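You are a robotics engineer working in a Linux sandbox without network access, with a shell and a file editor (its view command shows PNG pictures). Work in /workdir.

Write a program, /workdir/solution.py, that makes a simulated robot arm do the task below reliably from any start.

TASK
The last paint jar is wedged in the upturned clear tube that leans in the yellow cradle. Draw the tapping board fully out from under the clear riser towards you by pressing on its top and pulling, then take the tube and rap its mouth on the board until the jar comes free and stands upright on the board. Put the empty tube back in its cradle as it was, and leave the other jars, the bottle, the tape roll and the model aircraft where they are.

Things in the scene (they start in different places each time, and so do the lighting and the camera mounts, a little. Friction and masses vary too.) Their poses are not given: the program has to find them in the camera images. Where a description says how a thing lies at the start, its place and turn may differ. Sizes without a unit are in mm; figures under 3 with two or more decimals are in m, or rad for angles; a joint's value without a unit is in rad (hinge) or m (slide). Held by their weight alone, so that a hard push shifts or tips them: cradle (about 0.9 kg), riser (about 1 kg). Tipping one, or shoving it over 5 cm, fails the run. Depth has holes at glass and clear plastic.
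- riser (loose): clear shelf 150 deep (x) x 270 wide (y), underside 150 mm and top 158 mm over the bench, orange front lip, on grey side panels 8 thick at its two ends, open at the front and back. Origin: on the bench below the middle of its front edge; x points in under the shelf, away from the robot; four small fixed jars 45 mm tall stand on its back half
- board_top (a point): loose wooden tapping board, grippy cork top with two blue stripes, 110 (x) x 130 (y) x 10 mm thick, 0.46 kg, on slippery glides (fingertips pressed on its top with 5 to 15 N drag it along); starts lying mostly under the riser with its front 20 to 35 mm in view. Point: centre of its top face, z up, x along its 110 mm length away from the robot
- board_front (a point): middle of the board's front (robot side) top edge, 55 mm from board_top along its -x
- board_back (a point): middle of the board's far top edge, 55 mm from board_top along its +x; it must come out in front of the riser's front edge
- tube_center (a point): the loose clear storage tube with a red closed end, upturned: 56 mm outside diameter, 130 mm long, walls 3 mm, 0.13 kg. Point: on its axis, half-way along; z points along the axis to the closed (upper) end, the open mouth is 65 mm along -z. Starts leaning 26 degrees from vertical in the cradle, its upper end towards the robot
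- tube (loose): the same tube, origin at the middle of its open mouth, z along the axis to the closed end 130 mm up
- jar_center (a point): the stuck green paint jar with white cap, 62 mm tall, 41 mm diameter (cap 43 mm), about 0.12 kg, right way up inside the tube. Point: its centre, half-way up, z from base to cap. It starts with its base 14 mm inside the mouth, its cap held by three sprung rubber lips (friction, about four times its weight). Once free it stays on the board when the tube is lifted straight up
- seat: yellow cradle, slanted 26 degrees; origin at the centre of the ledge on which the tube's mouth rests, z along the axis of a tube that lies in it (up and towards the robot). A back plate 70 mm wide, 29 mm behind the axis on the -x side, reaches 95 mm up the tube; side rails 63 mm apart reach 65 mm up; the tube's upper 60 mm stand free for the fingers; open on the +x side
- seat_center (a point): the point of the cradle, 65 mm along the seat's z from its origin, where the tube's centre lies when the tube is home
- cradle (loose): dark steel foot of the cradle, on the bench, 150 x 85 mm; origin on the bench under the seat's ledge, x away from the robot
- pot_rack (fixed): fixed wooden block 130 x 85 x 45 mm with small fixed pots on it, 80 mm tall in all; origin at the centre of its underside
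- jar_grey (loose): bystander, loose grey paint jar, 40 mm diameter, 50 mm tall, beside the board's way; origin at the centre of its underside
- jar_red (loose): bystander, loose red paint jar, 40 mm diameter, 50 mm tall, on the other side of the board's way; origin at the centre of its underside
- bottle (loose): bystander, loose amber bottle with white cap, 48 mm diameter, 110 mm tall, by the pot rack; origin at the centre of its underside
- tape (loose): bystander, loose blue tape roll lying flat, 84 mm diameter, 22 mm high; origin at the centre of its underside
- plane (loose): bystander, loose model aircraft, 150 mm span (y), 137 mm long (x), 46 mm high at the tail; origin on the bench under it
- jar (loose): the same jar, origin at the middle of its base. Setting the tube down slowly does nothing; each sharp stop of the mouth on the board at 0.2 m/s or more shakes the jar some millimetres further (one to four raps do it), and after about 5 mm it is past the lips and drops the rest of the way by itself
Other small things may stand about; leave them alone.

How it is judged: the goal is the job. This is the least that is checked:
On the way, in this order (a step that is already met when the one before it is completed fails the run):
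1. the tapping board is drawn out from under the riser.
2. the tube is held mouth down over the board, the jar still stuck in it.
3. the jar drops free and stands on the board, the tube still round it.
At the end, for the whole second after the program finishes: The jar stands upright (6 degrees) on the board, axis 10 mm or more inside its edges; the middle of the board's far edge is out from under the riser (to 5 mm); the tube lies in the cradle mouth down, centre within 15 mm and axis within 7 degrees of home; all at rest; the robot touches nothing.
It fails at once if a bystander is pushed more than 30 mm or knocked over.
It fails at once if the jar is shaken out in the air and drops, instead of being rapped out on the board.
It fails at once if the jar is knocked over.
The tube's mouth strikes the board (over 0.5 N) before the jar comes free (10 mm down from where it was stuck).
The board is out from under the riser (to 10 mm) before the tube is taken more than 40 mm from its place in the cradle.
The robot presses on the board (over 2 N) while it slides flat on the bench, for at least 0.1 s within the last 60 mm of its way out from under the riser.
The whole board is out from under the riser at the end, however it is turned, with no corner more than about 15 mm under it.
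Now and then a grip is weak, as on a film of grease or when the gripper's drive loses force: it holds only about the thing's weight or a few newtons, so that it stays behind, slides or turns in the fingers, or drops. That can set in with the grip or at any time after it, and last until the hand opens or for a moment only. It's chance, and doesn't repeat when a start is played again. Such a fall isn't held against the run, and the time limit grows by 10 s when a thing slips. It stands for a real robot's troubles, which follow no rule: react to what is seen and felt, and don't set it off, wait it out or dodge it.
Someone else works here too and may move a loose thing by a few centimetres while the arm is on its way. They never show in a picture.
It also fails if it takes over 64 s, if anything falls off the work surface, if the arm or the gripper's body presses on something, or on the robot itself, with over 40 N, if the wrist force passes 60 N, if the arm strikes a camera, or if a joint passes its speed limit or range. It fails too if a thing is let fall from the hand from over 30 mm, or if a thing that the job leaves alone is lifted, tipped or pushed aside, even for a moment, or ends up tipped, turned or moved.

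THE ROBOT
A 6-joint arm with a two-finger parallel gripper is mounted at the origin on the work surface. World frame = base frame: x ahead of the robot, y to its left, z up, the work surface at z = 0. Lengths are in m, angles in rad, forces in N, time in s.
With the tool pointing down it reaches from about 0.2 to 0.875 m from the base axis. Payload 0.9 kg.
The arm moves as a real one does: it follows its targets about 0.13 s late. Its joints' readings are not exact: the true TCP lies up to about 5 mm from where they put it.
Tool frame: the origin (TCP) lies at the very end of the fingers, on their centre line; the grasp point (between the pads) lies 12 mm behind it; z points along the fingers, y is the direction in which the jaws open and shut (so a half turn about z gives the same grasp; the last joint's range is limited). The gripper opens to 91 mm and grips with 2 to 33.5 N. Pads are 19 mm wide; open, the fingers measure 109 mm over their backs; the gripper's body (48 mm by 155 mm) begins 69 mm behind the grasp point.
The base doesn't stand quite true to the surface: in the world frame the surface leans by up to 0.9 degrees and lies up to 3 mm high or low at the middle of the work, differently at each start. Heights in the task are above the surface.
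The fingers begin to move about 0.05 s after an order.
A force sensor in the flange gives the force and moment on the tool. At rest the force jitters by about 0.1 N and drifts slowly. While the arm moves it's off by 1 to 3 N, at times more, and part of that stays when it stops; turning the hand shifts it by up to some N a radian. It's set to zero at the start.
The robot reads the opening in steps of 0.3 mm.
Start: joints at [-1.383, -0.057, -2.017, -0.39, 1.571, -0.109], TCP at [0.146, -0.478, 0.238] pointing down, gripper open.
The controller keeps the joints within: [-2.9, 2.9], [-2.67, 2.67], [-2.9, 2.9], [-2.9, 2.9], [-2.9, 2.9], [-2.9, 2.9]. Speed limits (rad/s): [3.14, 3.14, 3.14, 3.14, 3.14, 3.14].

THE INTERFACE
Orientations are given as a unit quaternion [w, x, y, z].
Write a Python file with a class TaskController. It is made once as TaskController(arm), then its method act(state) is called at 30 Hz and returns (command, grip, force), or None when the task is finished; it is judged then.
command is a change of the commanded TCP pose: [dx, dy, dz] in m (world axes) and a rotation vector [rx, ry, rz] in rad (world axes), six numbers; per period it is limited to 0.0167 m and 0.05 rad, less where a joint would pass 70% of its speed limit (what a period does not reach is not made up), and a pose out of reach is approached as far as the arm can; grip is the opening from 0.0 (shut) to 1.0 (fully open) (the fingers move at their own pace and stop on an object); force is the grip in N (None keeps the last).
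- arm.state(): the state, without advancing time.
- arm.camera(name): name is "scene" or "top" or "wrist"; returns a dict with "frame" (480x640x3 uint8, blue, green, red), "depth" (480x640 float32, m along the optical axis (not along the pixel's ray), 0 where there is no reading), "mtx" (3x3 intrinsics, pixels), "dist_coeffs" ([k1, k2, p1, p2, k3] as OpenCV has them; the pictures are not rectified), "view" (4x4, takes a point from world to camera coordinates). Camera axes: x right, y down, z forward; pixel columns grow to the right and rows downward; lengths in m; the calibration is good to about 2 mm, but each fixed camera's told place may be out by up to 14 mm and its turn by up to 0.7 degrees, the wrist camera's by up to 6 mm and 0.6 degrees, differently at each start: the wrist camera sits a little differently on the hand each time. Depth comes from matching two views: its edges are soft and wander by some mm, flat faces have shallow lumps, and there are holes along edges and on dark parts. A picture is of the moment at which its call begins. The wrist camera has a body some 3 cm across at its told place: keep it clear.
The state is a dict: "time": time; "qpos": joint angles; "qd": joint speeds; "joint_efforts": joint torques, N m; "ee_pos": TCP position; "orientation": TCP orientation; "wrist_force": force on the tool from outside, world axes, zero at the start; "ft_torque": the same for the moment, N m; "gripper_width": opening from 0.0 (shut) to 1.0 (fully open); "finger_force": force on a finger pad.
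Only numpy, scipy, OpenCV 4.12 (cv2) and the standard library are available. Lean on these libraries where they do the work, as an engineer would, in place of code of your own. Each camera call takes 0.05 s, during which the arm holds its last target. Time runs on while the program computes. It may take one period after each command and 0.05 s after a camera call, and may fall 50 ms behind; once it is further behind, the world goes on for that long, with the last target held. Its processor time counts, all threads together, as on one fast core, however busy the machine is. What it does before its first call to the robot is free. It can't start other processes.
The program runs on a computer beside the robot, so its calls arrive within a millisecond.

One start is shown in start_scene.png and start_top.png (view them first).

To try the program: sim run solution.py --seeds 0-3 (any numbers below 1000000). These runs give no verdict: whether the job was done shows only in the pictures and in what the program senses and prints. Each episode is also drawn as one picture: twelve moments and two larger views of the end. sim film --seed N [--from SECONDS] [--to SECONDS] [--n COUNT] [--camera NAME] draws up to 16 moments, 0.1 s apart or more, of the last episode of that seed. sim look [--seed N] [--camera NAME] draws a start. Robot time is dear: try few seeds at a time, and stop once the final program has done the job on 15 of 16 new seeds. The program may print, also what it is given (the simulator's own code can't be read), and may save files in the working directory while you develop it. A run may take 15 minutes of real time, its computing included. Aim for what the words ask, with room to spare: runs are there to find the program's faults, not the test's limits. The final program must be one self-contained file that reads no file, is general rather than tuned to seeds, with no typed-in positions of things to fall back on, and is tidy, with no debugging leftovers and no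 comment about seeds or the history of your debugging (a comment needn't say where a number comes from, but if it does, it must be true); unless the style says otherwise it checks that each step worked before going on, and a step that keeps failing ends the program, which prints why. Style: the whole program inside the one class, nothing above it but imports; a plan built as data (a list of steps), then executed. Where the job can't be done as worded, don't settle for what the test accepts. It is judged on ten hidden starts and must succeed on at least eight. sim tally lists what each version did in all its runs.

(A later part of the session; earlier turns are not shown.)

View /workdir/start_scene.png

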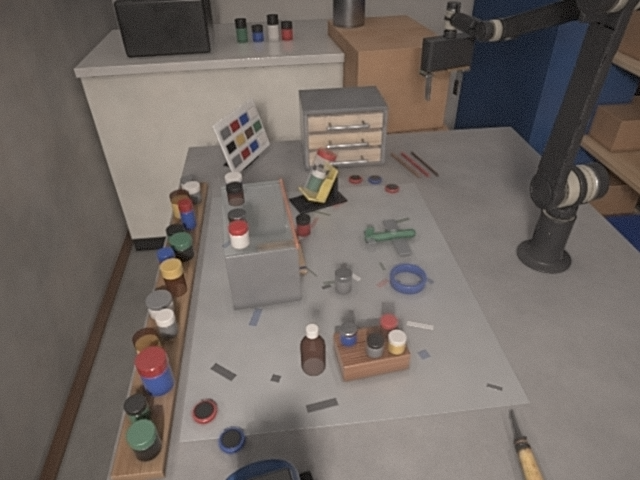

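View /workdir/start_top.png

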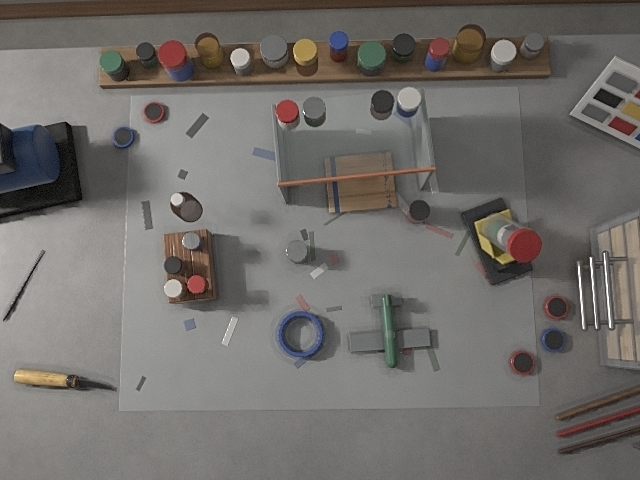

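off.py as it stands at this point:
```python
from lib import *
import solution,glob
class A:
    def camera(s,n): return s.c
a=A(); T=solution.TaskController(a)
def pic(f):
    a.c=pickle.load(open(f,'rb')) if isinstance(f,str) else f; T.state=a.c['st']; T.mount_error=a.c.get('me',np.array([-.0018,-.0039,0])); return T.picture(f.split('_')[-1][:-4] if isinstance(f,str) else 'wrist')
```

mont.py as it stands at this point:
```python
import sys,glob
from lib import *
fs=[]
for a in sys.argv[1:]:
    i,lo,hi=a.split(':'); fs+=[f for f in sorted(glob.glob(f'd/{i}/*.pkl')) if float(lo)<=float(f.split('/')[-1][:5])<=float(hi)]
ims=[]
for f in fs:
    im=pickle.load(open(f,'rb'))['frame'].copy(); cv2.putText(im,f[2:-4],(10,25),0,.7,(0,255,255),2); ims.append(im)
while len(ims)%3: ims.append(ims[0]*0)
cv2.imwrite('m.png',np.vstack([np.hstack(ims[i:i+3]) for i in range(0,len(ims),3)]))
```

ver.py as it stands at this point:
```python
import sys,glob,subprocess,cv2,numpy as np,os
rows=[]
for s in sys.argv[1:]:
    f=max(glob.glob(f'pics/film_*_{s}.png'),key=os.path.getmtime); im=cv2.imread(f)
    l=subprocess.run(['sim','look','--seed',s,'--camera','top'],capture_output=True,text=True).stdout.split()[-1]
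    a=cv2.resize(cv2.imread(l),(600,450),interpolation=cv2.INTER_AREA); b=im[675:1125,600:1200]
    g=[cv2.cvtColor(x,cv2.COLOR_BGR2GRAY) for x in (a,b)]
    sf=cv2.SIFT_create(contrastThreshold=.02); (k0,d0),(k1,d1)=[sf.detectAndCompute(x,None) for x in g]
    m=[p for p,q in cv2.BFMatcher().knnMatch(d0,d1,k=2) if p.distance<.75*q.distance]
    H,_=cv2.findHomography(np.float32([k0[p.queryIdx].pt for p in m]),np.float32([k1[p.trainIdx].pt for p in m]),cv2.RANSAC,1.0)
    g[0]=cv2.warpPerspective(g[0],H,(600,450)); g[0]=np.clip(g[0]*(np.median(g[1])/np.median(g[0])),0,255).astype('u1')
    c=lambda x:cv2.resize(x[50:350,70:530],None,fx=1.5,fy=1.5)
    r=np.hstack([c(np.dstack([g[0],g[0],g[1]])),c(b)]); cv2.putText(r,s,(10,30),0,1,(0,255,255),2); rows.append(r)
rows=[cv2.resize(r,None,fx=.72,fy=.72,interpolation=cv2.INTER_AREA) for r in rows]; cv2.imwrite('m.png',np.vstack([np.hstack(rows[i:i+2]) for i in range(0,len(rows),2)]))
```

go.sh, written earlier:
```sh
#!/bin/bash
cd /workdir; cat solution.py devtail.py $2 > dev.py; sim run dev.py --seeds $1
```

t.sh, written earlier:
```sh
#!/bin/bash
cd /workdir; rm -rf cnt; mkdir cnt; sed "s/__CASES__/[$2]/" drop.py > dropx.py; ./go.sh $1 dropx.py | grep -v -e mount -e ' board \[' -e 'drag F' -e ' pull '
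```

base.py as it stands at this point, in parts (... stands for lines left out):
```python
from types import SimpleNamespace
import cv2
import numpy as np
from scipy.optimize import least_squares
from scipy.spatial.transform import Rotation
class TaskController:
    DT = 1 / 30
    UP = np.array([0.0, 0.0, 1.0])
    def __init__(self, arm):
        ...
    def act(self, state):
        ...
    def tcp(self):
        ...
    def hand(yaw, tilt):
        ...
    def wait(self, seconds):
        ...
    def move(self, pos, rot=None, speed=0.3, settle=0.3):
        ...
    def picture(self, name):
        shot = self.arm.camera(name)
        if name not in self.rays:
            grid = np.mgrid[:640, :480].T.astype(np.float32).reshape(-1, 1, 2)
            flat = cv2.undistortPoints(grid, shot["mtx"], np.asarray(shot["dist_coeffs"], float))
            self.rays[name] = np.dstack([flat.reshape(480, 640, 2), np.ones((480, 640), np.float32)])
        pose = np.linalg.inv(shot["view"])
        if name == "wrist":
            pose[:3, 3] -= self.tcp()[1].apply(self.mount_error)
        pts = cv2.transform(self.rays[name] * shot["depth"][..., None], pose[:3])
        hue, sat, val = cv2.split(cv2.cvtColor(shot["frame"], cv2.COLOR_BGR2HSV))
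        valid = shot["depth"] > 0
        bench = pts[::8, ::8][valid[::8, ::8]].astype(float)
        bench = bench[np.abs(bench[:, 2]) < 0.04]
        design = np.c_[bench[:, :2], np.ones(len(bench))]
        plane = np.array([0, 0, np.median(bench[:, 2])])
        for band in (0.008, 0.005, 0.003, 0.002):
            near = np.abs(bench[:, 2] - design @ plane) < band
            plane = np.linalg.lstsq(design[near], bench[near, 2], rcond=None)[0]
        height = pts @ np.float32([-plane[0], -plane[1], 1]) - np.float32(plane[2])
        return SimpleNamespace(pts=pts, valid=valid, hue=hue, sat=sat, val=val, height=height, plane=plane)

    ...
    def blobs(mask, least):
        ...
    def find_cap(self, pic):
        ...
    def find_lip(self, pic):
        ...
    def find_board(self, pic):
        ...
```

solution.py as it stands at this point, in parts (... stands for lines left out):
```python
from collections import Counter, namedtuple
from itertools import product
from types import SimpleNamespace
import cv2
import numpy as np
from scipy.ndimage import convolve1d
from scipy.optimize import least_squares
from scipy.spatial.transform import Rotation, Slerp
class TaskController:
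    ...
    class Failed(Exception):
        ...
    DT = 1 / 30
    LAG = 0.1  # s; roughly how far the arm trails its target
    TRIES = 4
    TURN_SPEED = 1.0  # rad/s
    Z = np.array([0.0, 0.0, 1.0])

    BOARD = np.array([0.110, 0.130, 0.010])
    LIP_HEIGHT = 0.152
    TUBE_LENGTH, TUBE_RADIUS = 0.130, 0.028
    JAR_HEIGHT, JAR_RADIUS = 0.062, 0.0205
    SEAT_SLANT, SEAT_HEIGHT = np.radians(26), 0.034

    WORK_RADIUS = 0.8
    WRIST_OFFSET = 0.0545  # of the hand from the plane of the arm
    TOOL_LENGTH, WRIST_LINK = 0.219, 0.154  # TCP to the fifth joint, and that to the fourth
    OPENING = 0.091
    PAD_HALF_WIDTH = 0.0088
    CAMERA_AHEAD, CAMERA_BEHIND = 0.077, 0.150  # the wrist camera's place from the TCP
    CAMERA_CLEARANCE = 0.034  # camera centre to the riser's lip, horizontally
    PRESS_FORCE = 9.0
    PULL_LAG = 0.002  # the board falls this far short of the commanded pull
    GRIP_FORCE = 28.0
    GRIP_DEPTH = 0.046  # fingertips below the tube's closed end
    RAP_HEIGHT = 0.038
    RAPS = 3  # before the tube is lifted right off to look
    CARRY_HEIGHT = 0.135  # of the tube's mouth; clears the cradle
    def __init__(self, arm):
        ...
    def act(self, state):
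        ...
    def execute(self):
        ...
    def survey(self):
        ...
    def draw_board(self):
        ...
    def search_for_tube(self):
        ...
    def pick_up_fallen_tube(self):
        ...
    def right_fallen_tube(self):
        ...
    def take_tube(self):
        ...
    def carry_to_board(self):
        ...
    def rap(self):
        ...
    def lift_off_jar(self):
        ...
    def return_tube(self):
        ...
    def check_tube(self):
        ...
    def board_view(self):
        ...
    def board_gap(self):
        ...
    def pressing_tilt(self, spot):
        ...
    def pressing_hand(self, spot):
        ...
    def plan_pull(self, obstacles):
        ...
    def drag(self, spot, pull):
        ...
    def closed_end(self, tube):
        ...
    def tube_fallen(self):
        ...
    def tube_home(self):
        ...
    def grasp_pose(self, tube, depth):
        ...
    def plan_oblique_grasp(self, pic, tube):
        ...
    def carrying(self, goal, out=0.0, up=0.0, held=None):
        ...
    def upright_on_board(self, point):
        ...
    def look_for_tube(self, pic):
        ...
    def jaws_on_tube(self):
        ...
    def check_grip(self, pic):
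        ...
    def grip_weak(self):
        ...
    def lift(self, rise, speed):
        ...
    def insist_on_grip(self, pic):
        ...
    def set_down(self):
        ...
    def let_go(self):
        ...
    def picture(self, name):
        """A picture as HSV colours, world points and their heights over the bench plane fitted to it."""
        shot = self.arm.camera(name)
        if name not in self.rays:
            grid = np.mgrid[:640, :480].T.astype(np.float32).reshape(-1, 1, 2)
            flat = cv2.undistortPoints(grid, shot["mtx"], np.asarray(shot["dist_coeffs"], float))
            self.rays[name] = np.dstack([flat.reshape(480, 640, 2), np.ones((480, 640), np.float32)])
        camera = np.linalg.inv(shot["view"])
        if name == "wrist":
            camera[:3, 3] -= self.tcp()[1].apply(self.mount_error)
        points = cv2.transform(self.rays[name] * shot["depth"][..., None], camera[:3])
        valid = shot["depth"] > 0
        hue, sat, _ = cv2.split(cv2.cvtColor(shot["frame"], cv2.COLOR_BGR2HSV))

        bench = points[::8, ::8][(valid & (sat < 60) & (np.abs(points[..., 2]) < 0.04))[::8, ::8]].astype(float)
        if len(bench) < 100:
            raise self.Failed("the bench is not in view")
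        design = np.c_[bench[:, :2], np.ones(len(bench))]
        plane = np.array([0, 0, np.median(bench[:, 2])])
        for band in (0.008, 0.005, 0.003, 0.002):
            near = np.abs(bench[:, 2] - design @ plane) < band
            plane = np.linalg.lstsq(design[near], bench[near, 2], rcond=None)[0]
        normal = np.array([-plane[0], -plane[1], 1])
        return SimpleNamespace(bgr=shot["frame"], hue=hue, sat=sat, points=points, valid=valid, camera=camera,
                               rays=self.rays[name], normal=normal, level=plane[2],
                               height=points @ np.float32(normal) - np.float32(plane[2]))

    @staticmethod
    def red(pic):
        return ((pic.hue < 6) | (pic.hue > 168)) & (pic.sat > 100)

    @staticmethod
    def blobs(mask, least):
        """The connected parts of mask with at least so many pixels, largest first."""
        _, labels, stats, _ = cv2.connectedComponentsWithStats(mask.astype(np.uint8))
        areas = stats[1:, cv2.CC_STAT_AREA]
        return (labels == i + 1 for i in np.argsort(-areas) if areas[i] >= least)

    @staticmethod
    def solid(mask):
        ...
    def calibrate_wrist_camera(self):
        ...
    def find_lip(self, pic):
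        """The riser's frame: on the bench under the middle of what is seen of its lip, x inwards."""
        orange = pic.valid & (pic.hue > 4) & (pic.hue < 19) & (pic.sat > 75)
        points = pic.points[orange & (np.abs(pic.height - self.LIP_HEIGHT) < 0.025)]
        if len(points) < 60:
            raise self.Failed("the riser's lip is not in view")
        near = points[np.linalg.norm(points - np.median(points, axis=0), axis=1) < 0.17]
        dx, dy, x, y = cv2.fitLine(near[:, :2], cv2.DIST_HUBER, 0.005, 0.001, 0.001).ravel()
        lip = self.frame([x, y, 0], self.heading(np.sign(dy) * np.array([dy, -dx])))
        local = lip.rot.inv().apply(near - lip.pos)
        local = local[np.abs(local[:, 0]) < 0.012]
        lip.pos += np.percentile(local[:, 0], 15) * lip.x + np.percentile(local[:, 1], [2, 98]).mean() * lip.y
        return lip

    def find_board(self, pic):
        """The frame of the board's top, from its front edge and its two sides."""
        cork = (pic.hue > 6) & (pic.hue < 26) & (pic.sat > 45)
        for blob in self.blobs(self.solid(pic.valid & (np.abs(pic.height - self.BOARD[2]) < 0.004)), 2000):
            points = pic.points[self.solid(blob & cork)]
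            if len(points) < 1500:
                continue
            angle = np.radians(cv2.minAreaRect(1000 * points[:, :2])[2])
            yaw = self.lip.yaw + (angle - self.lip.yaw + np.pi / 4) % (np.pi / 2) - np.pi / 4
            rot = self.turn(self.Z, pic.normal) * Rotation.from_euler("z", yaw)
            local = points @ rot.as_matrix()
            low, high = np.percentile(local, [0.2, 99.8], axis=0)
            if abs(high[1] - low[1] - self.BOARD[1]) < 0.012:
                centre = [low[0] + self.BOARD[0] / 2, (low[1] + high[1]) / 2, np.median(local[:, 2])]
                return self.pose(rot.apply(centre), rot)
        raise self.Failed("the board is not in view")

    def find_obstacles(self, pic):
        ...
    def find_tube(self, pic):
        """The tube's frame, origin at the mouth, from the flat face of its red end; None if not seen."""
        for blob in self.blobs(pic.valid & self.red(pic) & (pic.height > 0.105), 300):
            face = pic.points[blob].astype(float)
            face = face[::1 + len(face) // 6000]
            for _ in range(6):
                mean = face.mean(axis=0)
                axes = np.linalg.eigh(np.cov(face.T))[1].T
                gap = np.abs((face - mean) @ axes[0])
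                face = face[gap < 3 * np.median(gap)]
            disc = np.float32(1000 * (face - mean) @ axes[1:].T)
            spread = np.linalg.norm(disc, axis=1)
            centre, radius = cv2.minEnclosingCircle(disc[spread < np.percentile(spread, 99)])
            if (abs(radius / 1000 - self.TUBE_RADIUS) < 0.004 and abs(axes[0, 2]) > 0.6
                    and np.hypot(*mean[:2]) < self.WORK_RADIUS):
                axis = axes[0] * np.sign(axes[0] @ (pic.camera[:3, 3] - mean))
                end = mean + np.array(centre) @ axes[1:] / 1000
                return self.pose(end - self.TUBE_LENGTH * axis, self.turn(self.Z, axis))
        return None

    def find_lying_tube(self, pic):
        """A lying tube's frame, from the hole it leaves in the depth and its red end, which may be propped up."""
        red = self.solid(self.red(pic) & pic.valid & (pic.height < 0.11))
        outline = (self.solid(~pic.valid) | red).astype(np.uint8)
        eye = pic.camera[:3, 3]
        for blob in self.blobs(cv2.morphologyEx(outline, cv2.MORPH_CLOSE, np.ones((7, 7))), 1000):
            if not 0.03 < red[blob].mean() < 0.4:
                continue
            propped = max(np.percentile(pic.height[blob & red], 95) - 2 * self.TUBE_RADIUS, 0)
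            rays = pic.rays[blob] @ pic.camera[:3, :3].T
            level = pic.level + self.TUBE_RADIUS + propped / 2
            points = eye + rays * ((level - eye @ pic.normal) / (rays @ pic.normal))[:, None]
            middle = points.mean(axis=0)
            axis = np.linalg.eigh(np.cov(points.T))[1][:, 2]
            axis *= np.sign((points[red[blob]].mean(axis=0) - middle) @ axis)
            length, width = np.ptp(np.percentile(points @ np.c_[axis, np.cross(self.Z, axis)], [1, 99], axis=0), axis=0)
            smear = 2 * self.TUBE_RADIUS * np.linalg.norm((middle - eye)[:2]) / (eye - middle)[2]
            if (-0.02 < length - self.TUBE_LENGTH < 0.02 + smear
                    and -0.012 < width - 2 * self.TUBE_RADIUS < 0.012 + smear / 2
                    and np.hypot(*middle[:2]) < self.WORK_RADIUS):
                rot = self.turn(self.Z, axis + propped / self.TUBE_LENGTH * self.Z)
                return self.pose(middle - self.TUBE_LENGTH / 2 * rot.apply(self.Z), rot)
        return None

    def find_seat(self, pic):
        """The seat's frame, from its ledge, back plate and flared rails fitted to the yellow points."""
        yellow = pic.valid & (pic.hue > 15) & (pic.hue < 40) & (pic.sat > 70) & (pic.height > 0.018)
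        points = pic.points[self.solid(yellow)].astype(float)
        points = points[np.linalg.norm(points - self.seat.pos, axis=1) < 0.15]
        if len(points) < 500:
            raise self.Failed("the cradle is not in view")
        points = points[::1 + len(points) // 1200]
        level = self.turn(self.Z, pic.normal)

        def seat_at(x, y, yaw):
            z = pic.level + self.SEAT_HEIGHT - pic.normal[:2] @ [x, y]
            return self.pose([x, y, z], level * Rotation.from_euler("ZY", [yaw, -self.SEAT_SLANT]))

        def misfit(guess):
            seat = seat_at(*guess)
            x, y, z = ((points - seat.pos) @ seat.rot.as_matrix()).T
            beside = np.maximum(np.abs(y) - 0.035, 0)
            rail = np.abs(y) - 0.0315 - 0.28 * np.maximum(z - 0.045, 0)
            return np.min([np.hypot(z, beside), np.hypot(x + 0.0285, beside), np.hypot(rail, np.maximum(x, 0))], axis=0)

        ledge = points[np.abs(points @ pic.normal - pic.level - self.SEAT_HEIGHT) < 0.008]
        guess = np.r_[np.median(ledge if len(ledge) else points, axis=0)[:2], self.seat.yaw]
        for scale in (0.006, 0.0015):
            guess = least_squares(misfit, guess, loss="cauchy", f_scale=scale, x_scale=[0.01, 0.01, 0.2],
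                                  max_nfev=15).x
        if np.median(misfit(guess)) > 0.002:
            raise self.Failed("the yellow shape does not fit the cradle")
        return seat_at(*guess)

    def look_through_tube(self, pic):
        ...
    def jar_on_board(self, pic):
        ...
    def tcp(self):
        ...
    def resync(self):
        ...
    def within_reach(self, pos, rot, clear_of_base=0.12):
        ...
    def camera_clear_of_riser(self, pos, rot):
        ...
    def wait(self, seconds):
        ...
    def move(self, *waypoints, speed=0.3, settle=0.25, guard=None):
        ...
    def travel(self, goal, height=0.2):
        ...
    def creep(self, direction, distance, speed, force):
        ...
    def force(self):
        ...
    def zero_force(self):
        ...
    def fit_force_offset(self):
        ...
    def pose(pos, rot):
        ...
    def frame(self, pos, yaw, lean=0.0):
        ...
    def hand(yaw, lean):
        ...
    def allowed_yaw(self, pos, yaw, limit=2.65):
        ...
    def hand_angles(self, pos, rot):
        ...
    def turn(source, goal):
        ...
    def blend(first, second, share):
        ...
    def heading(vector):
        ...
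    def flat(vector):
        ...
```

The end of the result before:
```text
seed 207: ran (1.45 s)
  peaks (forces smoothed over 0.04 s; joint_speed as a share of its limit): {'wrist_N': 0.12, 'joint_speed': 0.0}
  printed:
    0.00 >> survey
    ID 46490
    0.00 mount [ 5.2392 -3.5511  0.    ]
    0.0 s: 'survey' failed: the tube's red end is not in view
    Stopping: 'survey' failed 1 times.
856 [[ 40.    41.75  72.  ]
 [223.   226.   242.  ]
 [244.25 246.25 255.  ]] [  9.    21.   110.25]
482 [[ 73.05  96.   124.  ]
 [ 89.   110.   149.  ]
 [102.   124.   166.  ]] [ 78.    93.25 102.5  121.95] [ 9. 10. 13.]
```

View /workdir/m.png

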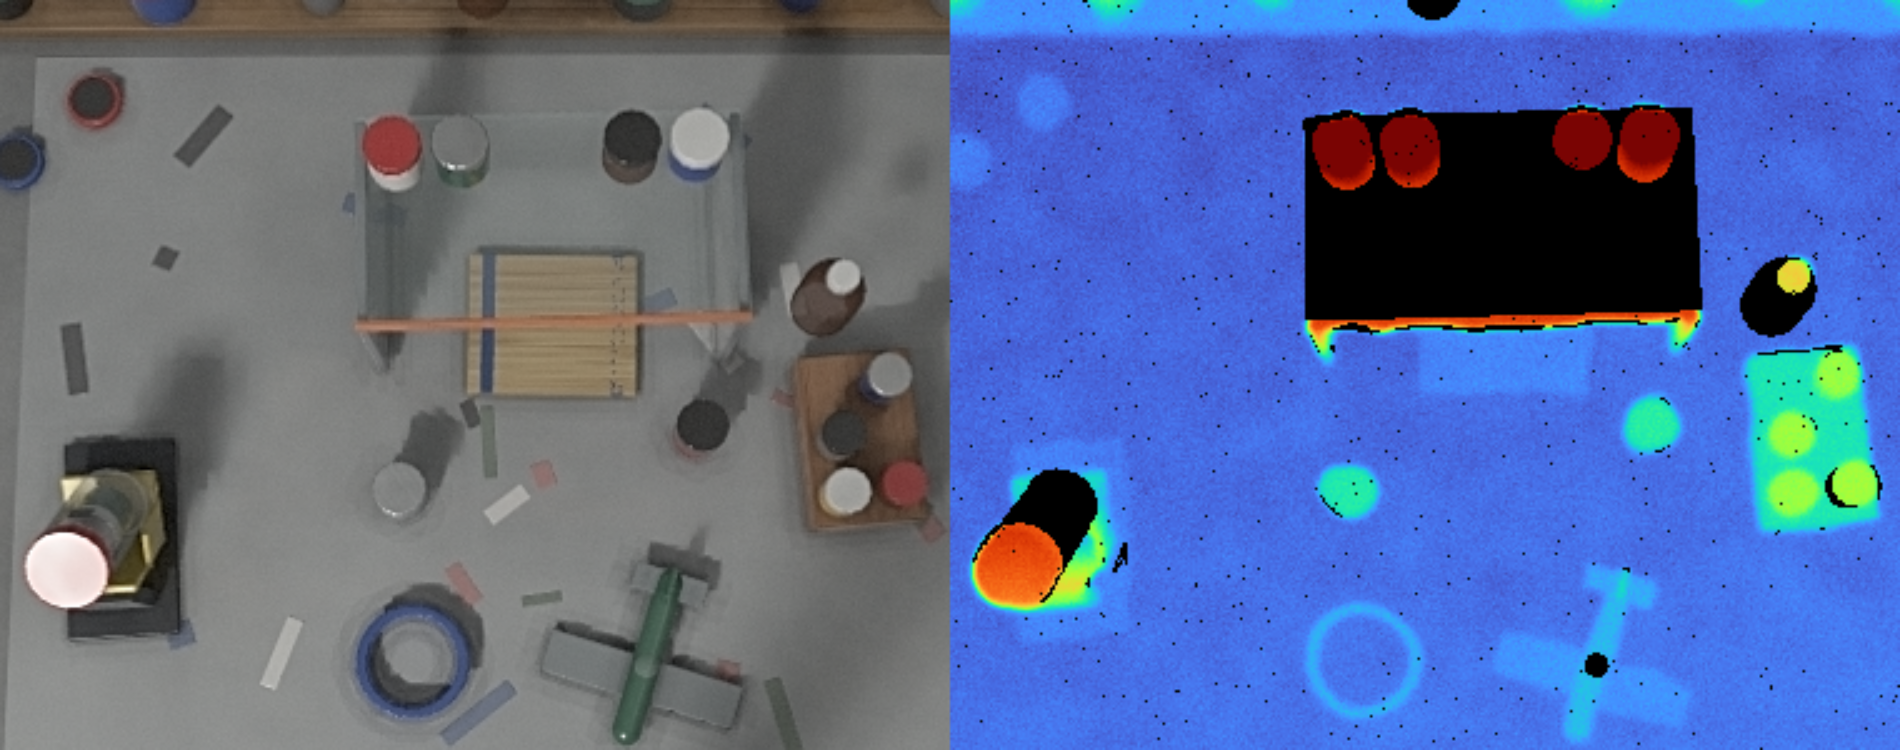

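```bash
cd /workdir; cat > edit10.py <<'E'
exec(open('ed.py').read())
rep('''    @staticmethod
    def red(pic):
        return ((pic.hue < 6) | (pic.hue > 168)) & (pic.sat > 100)
''','''    def coloured(self, pic, first_hue, last_hue, saturation):
        """Pixels in a range of hues; highlights wash colours out, so brighter pixels may be paler."""
        levels = np.arange(256)
        hues = np.uint8((levels - first_hue) % 180 <= (last_hue - first_hue) % 180)
        least = np.uint8(np.clip(saturation * (self.GLARE - levels) / 110, 22, saturation))
        return (cv2.LUT(pic.hue, hues) > 0) & (pic.sat > cv2.LUT(pic.val, least))
''')
rep("    WORK_RADIUS","    RED, CORK, YELLOW = (169, 5, 100), (7, 25, 45), (16, 39, 70)  # first hue, last hue, saturation\n    GLARE = 225  # a pixel brighter than this may be of any colour\n\n    WORK_RADIUS")
rep("hue, sat, _ = cv2.split","hue, sat, val = cv2.split")
rep('''hue=hue, sat=sat, points=points, valid=valid, camera=camera,
                               rays=''','''hue=hue, sat=sat, val=val, points=points, valid=valid,
                               camera=camera, rays=''')
rep("(pic.hue < 19) & (pic.sat > 75)","(pic.hue < 19) & (pic.sat > 65)")
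rep("cork = (pic.hue > 6) & (pic.hue < 26) & (pic.sat > 45)","cork = self.coloured(pic, *self.CORK) | (pic.val > self.GLARE)")
rep("        for blob in self.blobs(pic.valid & self.red(pic) & (pic.height > 0.105), 300):","        red = self.coloured(pic, *self.RED) | (pic.val > self.GLARE)\n        for blob in self.blobs(pic.valid & red & (pic.height > 0.105), 300):")
rep("self.solid(self.red(pic) & pic.valid","self.solid(self.coloured(pic, *self.RED) & pic.valid")
rep("pic.valid & (pic.hue > 15) & (pic.hue < 40) & (pic.sat > 70) & (pic.height > 0.018)","pic.valid & self.coloured(pic, *self.YELLOW) & (pic.height > 0.018)")
save()
E
cp solution.py old.py; python3 edit10.py; python3 -c "
from off import *
import old
O=old.TaskController(a)
for fn in ('x2b','e13576','e15190'):
  log,p=pickle.load(open(f'd/{fn}.pkl','rb')); worst=0;n=0
  for k,c in p.items():
    if 'wrist' not in k or 'st' not in c: continue
    P=pic(c); t,o=T.find_tube(P),O.find_tube(P)
    if (t is None)!=(o is None): print('differs',k,t and t.pos)
    elif t: worst=max(worst,np.linalg.norm(t.pos-o.pos)); n+=1
  print(fn,n,worst)
"; ./go.sh 207; python3 mont.py 46490:9:13 46490:20:23 | true
```

View /workdir/m.png

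```text
x2b 16 0.0022538685525410936
e13576 4 0.0006563438860753439
e15190 4 0.00040097776299180933
seed 207: ran (27.23 s)
  peaks (forces smoothed over 0.04 s; joint_speed as a share of its limit): {'wrist_N': 9.94, 'joint_speed': 0.46}
  printed:
    0.00 >> survey
    ID 46490
    0.00 mount [ 5.2392 -3.5511  0.    ]
    0.00 tube [469.5 296.8  45. ] [-0.472  0.044  0.88 ]
    2.23 >> draw board
    2.23 board [618.2 -22.8  14.8] -0.026 gap -89.3
    3.65 board [617.6 -22.   14.5] -0.023 gap -88.6
    4.50 board [617.7 -22.1  14.5] -0.025 gap -88.8
    4.50 pull [-106.9    2.7    0.4] room 21.2
    6.52 drag F [ 3.8  7.5 10.7]
    7.68 board [514.  -18.2  15.2] -0.041 gap 13.8
    7.68 >> take tube
    9.50 tube [478.2 310.3  40.6] [-0.437 -0.037  0.899]
    10.38 tube [477.4 309.8  40.2] [-0.434 -0.034  0.9  ]
    12.07 held [  0.8   0.4 -46.4] [-0.002 -0.003] 28.0
    12.82 >> carry to board
    15.42 board [514.7 -18.8  15.2] -0.036 gap 13.4
    16.40 >> rap
    16.40 jar stuck
    17.20 held [  0.3  -0.1 -48.2] [-0.001 -0.013] 27.9
    18.25 jar free
    18.25 >> lift off jar
    19.98 >> return tube
    21.73 seat [478.4 308.7  40. ] 0.052 was [477.4 309.8  40.2] 0.078
    22.85 seat [479.8 310.   40.2] 0.051 was [478.4 308.7  40. ] 0.052
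    24.90 >> check tube
    25.83 tube [478.5 311.   40.5] [-0.436 -0.034  0.899]
    25.8 s: done; the jar stands on the board and the tube is home.
seed 207 drawn, picture: /workdir/pics/film_48_207.png
1 run
```

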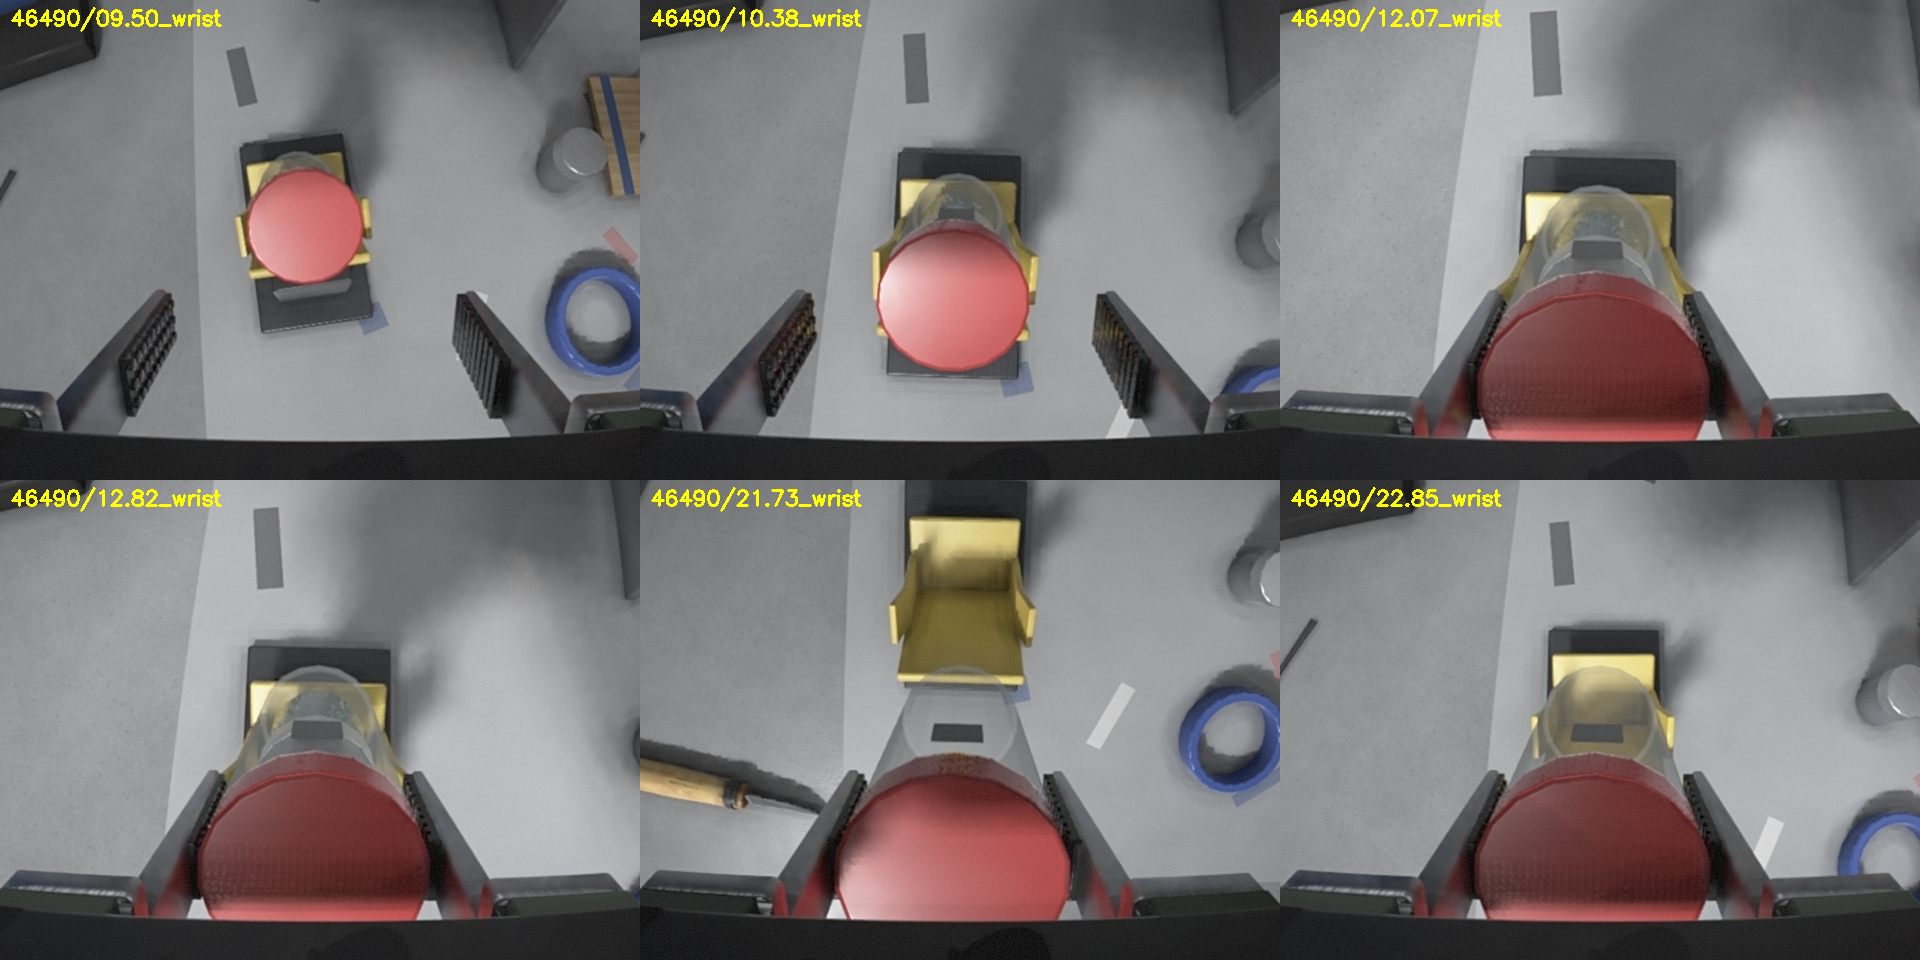

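```bash
cd /workdir; python3 -c "
from off import *
log,p=pickle.load(open('d/x2b.pkl','rb'))
sets={'207':[f for f in sorted(glob.glob('d/46490/*wrist.pkl')) if 12<float(f[8:13])<23],'1':[c for k,c in p.items() if 'wrist' in k and k[:2] not in('bw','b2','cw','g0')]}
for n,S in sets.items():
  Ps=[(pic(f),T.tcp()) for f in S]
  for sat in (100,70,50):
    T.RED=(169,5,sat); E=np.array([np.r_[r.inv().apply(T.closed_end(t:=T.find_tube(P))-q)[:2],r.inv().apply(t.z)[:2]]*1000 for P,(q,r) in Ps]); print(n,sat,E.mean(0),E.std(0))
"
```

```text
207 100 [ 0.6551  0.0743 -0.9445 -8.1292] [0.4854 0.2342 1.7424 5.1856]
207 70 [ 0.6825 -0.0724 -0.0286 -8.0039] [0.4394 0.1982 1.1048 5.5433]
207 50 [ 0.5806 -0.0447  0.4333 -8.1279] [0.6108 0.1944 1.3958 5.8869]
1 100 [ 1.3971 -0.1042 18.1084 -6.1555] [0.6086 0.225  4.2913 3.8049]
1 70 [ 1.8059 -0.0555 18.0717 -6.1558] [0.6262 0.1879 4.1339 4.0936]
1 50 [ 1.7941 -0.1629 17.9026 -5.6585] [1.0208 0.2573 4.378  3.9249]
```

```bash
cd /workdir; sed -i 's/(169, 5, 100)/(169, 5, 70)/' solution.py; awk 'length>120' solution.py; md5sum solution.py; sim run solution.py --seeds 300-307 | grep -v drawn; python3 ver.py $(seq 300 307)
```

View /workdir/m.png

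```text
ee1b845ca9acc851b2f122db9c497f52  solution.py
seed 300: ran (26.48 s)
  peaks (forces smoothed over 0.04 s; joint_speed as a share of its limit): {'wrist_N': 9.9, 'joint_speed': 0.47}
  printed:
    25.1 s: done; the jar stands on the board and the tube is home.
seed 301: ran (27.05 s)
  peaks (forces smoothed over 0.04 s; joint_speed as a share of its limit): {'wrist_N': 11.76, 'joint_speed': 0.41}
  printed:
    25.7 s: done; the jar stands on the board and the tube is home.
seed 302: ran (29.48 s)
  peaks (forces smoothed over 0.04 s; joint_speed as a share of its limit): {'wrist_N': 10.24, 'joint_speed': 0.54}
  printed:
    28.1 s: done; the jar stands on the board and the tube is home.
seed 303: ran (27.75 s)
  peaks (forces smoothed over 0.04 s; joint_speed as a share of its limit): {'wrist_N': 11.19, 'joint_speed': 0.43}
  printed:
    26.4 s: done; the jar stands on the board and the tube is home.
seed 304: ran (27.28 s)
  peaks (forces smoothed over 0.04 s; joint_speed as a share of its limit): {'wrist_N': 10.71, 'joint_speed': 0.43}
  printed:
    25.9 s: done; the jar stands on the board and the tube is home.
seed 305: ran (26.42 s)
  peaks (forces smoothed over 0.04 s; joint_speed as a share of its limit): {'wrist_N': 9.68, 'joint_speed': 0.48}
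  printed:
    25.1 s: done; the jar stands on the board and the tube is home.
seed 306: ran (27.15 s)
  peaks (forces smoothed over 0.04 s; joint_speed as a share of its limit): {'wrist_N': 11.78, 'joint_speed': 0.52}
  printed:
    25.8 s: done; the jar stands on the board and the tube is home.
seed 307: ran (26.95 s)
  peaks (forces smoothed over 0.04 s; joint_speed as a share of its limit): {'wrist_N': 9.92, 'joint_speed': 0.53}
  printed:
    25.6 s: done; the jar stands on the board and the tube is home.
8 run
```

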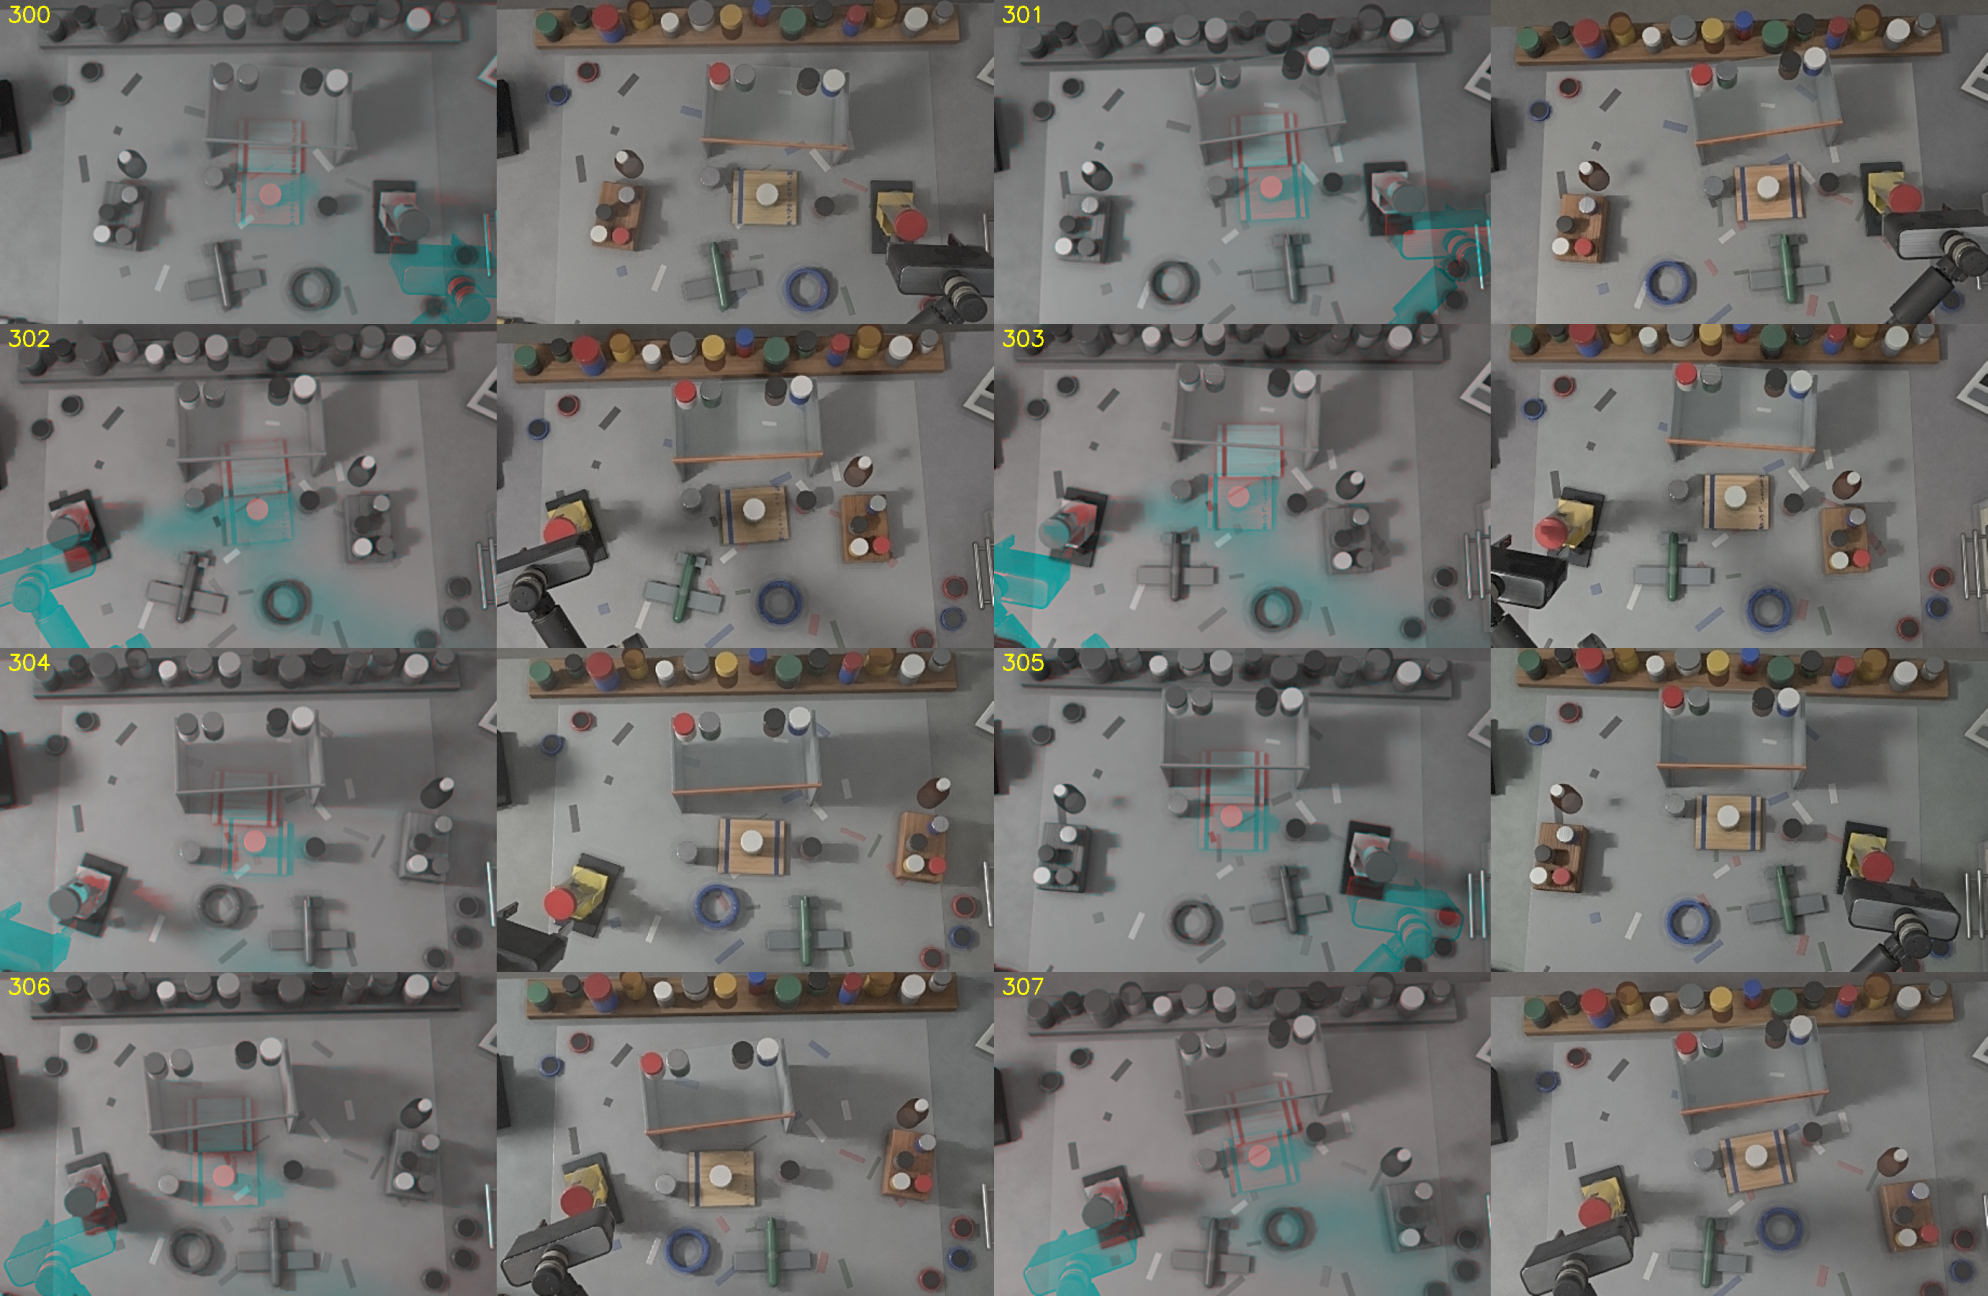

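```bash
cd /workdir; sim run solution.py --seeds 308-315 | grep -v drawn; python3 ver.py $(seq 308 315); md5sum solution.py; sim tally | tail -40
```

View /workdir/m.png

```text
seed 308: ran (27.12 s)
  peaks (forces smoothed over 0.04 s; joint_speed as a share of its limit): {'wrist_N': 9.94, 'joint_speed': 0.45}
  printed:
    25.8 s: done; the jar stands on the board and the tube is home.
seed 309: ran (26.72 s)
  peaks (forces smoothed over 0.04 s; joint_speed as a share of its limit): {'wrist_N': 9.36, 'joint_speed': 0.39}
  printed:
    25.4 s: done; the jar stands on the board and the tube is home.
seed 310: ran (28.72 s)
  peaks (forces smoothed over 0.04 s; joint_speed as a share of its limit): {'wrist_N': 9.02, 'joint_speed': 0.47}
  printed:
    27.4 s: done; the jar stands on the board and the tube is home.
seed 311: ran (28.92 s)
  peaks (forces smoothed over 0.04 s; joint_speed as a share of its limit): {'wrist_N': 10.88, 'joint_speed': 0.43}
  printed:
    27.6 s: done; the jar stands on the board and the tube is home.
seed 312: ran (27.45 s)
  peaks (forces smoothed over 0.04 s; joint_speed as a share of its limit): {'wrist_N': 11.2, 'joint_speed': 0.44}
  printed:
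    26.1 s: done; the jar stands on the board and the tube is home.
seed 313: ran (26.62 s)
  peaks (forces smoothed over 0.04 s; joint_speed as a share of its limit): {'wrist_N': 9.53, 'joint_speed': 0.45}
  printed:
    25.3 s: done; the jar stands on the board and the tube is home.
seed 314: ran (26.38 s)
  peaks (forces smoothed over 0.04 s; joint_speed as a share of its limit): {'wrist_N': 11.16, 'joint_speed': 0.41}
  printed:
    25.0 s: done; the jar stands on the board and the tube is home.
seed 315: ran (27.35 s)
  peaks (forces smoothed over 0.04 s; joint_speed as a share of its limit): {'wrist_N': 10.08, 'joint_speed': 0.4}
  printed:
    26.0 s: done; the jar stands on the board and the tube is home.
8 run
ee1b845ca9acc851b2f122db9c497f52  solution.py
versions 1-10: 20 runs
version 11, dev.py: 1 runs, on seeds 12; peak wrist force 10 N, highest fall 7 mm, largest shift of a thing to be left alone 0 mm
version 12, dev.py: 1 runs, on seeds 13; peak wrist force 10 N, highest fall 101 mm, largest shift of a thing to be left alone 12 mm
version 13, dev.py: 2 runs, on seeds 13-14; peak wrist force 10 N, highest fall 120 mm, largest shift of a thing to be left alone 6 mm
version 14, dev.py: 1 runs, on seeds 14; peak wrist force 40 N, highest fall 120 mm, largest shift of a thing to be left alone 6 mm
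version 15, dev.py: 1 runs, on seeds 14; peak wrist force 9 N, highest fall 99 mm, largest shift of a thing to be left alone 0 mm
version 16, solution.py: 10 runs, on seeds 100-109; peak wrist force 14 N, highest fall 7 mm, largest shift of a thing to be left alone 0 mm
version 17, dev.py: 1 runs, on seeds 105; peak wrist force 5 N, highest fall 0 mm, largest shift of a thing to be left alone 0 mm
version 18, dev.py: 1 runs, on seeds 105; peak wrist force 10 N, highest fall 8 mm, largest shift of a thing to be left alone 0 mm
version 19, solution.py: 8 runs, on seeds 200-207; peak wrist force 12 N, highest fall 8 mm, largest shift of a thing to be left alone 0 mm
version 20, dev.py: 1 runs, on seeds 207; peak wrist force 0 N, highest fall 0 mm, largest shift of a thing to be left alone 0 mm
version 21, dev.py: 1 runs, on seeds 207; peak wrist force 10 N, highest fall 7 mm, largest shift of a thing to be left alone 0 mm
version 22, solution.py as it stands: 16 runs, on seeds 300-315; peak wrist force 12 N, highest fall 10 mm, largest shift of a thing to be left alone 0 mm
```

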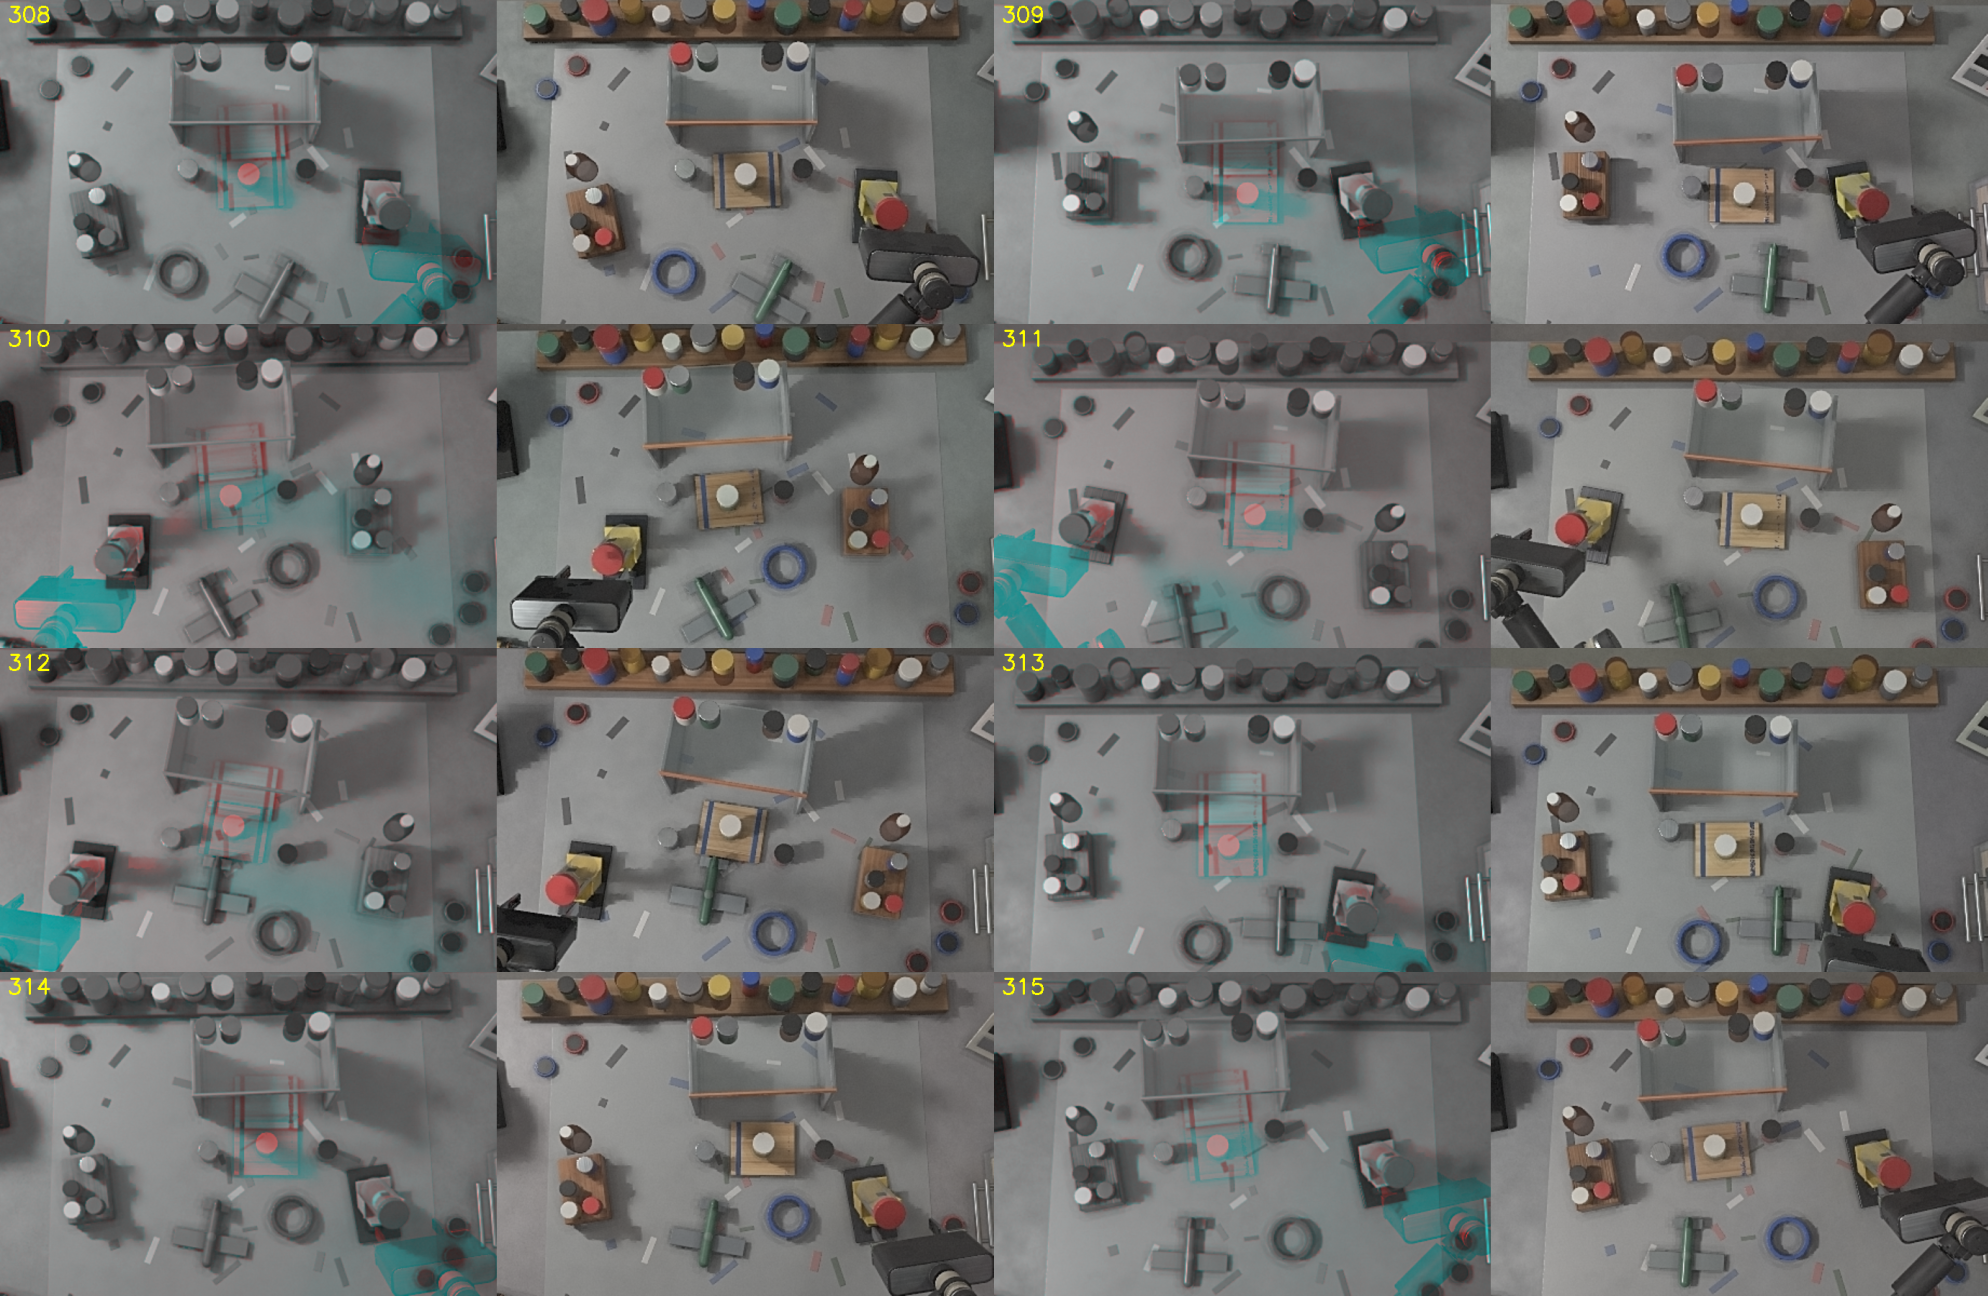

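```bash
cd /workdir; rm -rf d cnt __pycache__ a[123].py base.py dev.py devtail.py drop.py dropx.py dump.py ed.py edit*.py ex[12].py go.sh t.sh kin.py lib.py mont.py off.py old.py stop.py tail2.py ver.py m.png m2.png; ls; md5sum solution.py; grep -n -i -E "seed|debug|open\(" solution.py; wc -l solution.py
```

```text
pics
solution.py
start_scene.png
start_top.png
ee1b845ca9acc851b2f122db9c497f52  solution.py
826 solution.py
```

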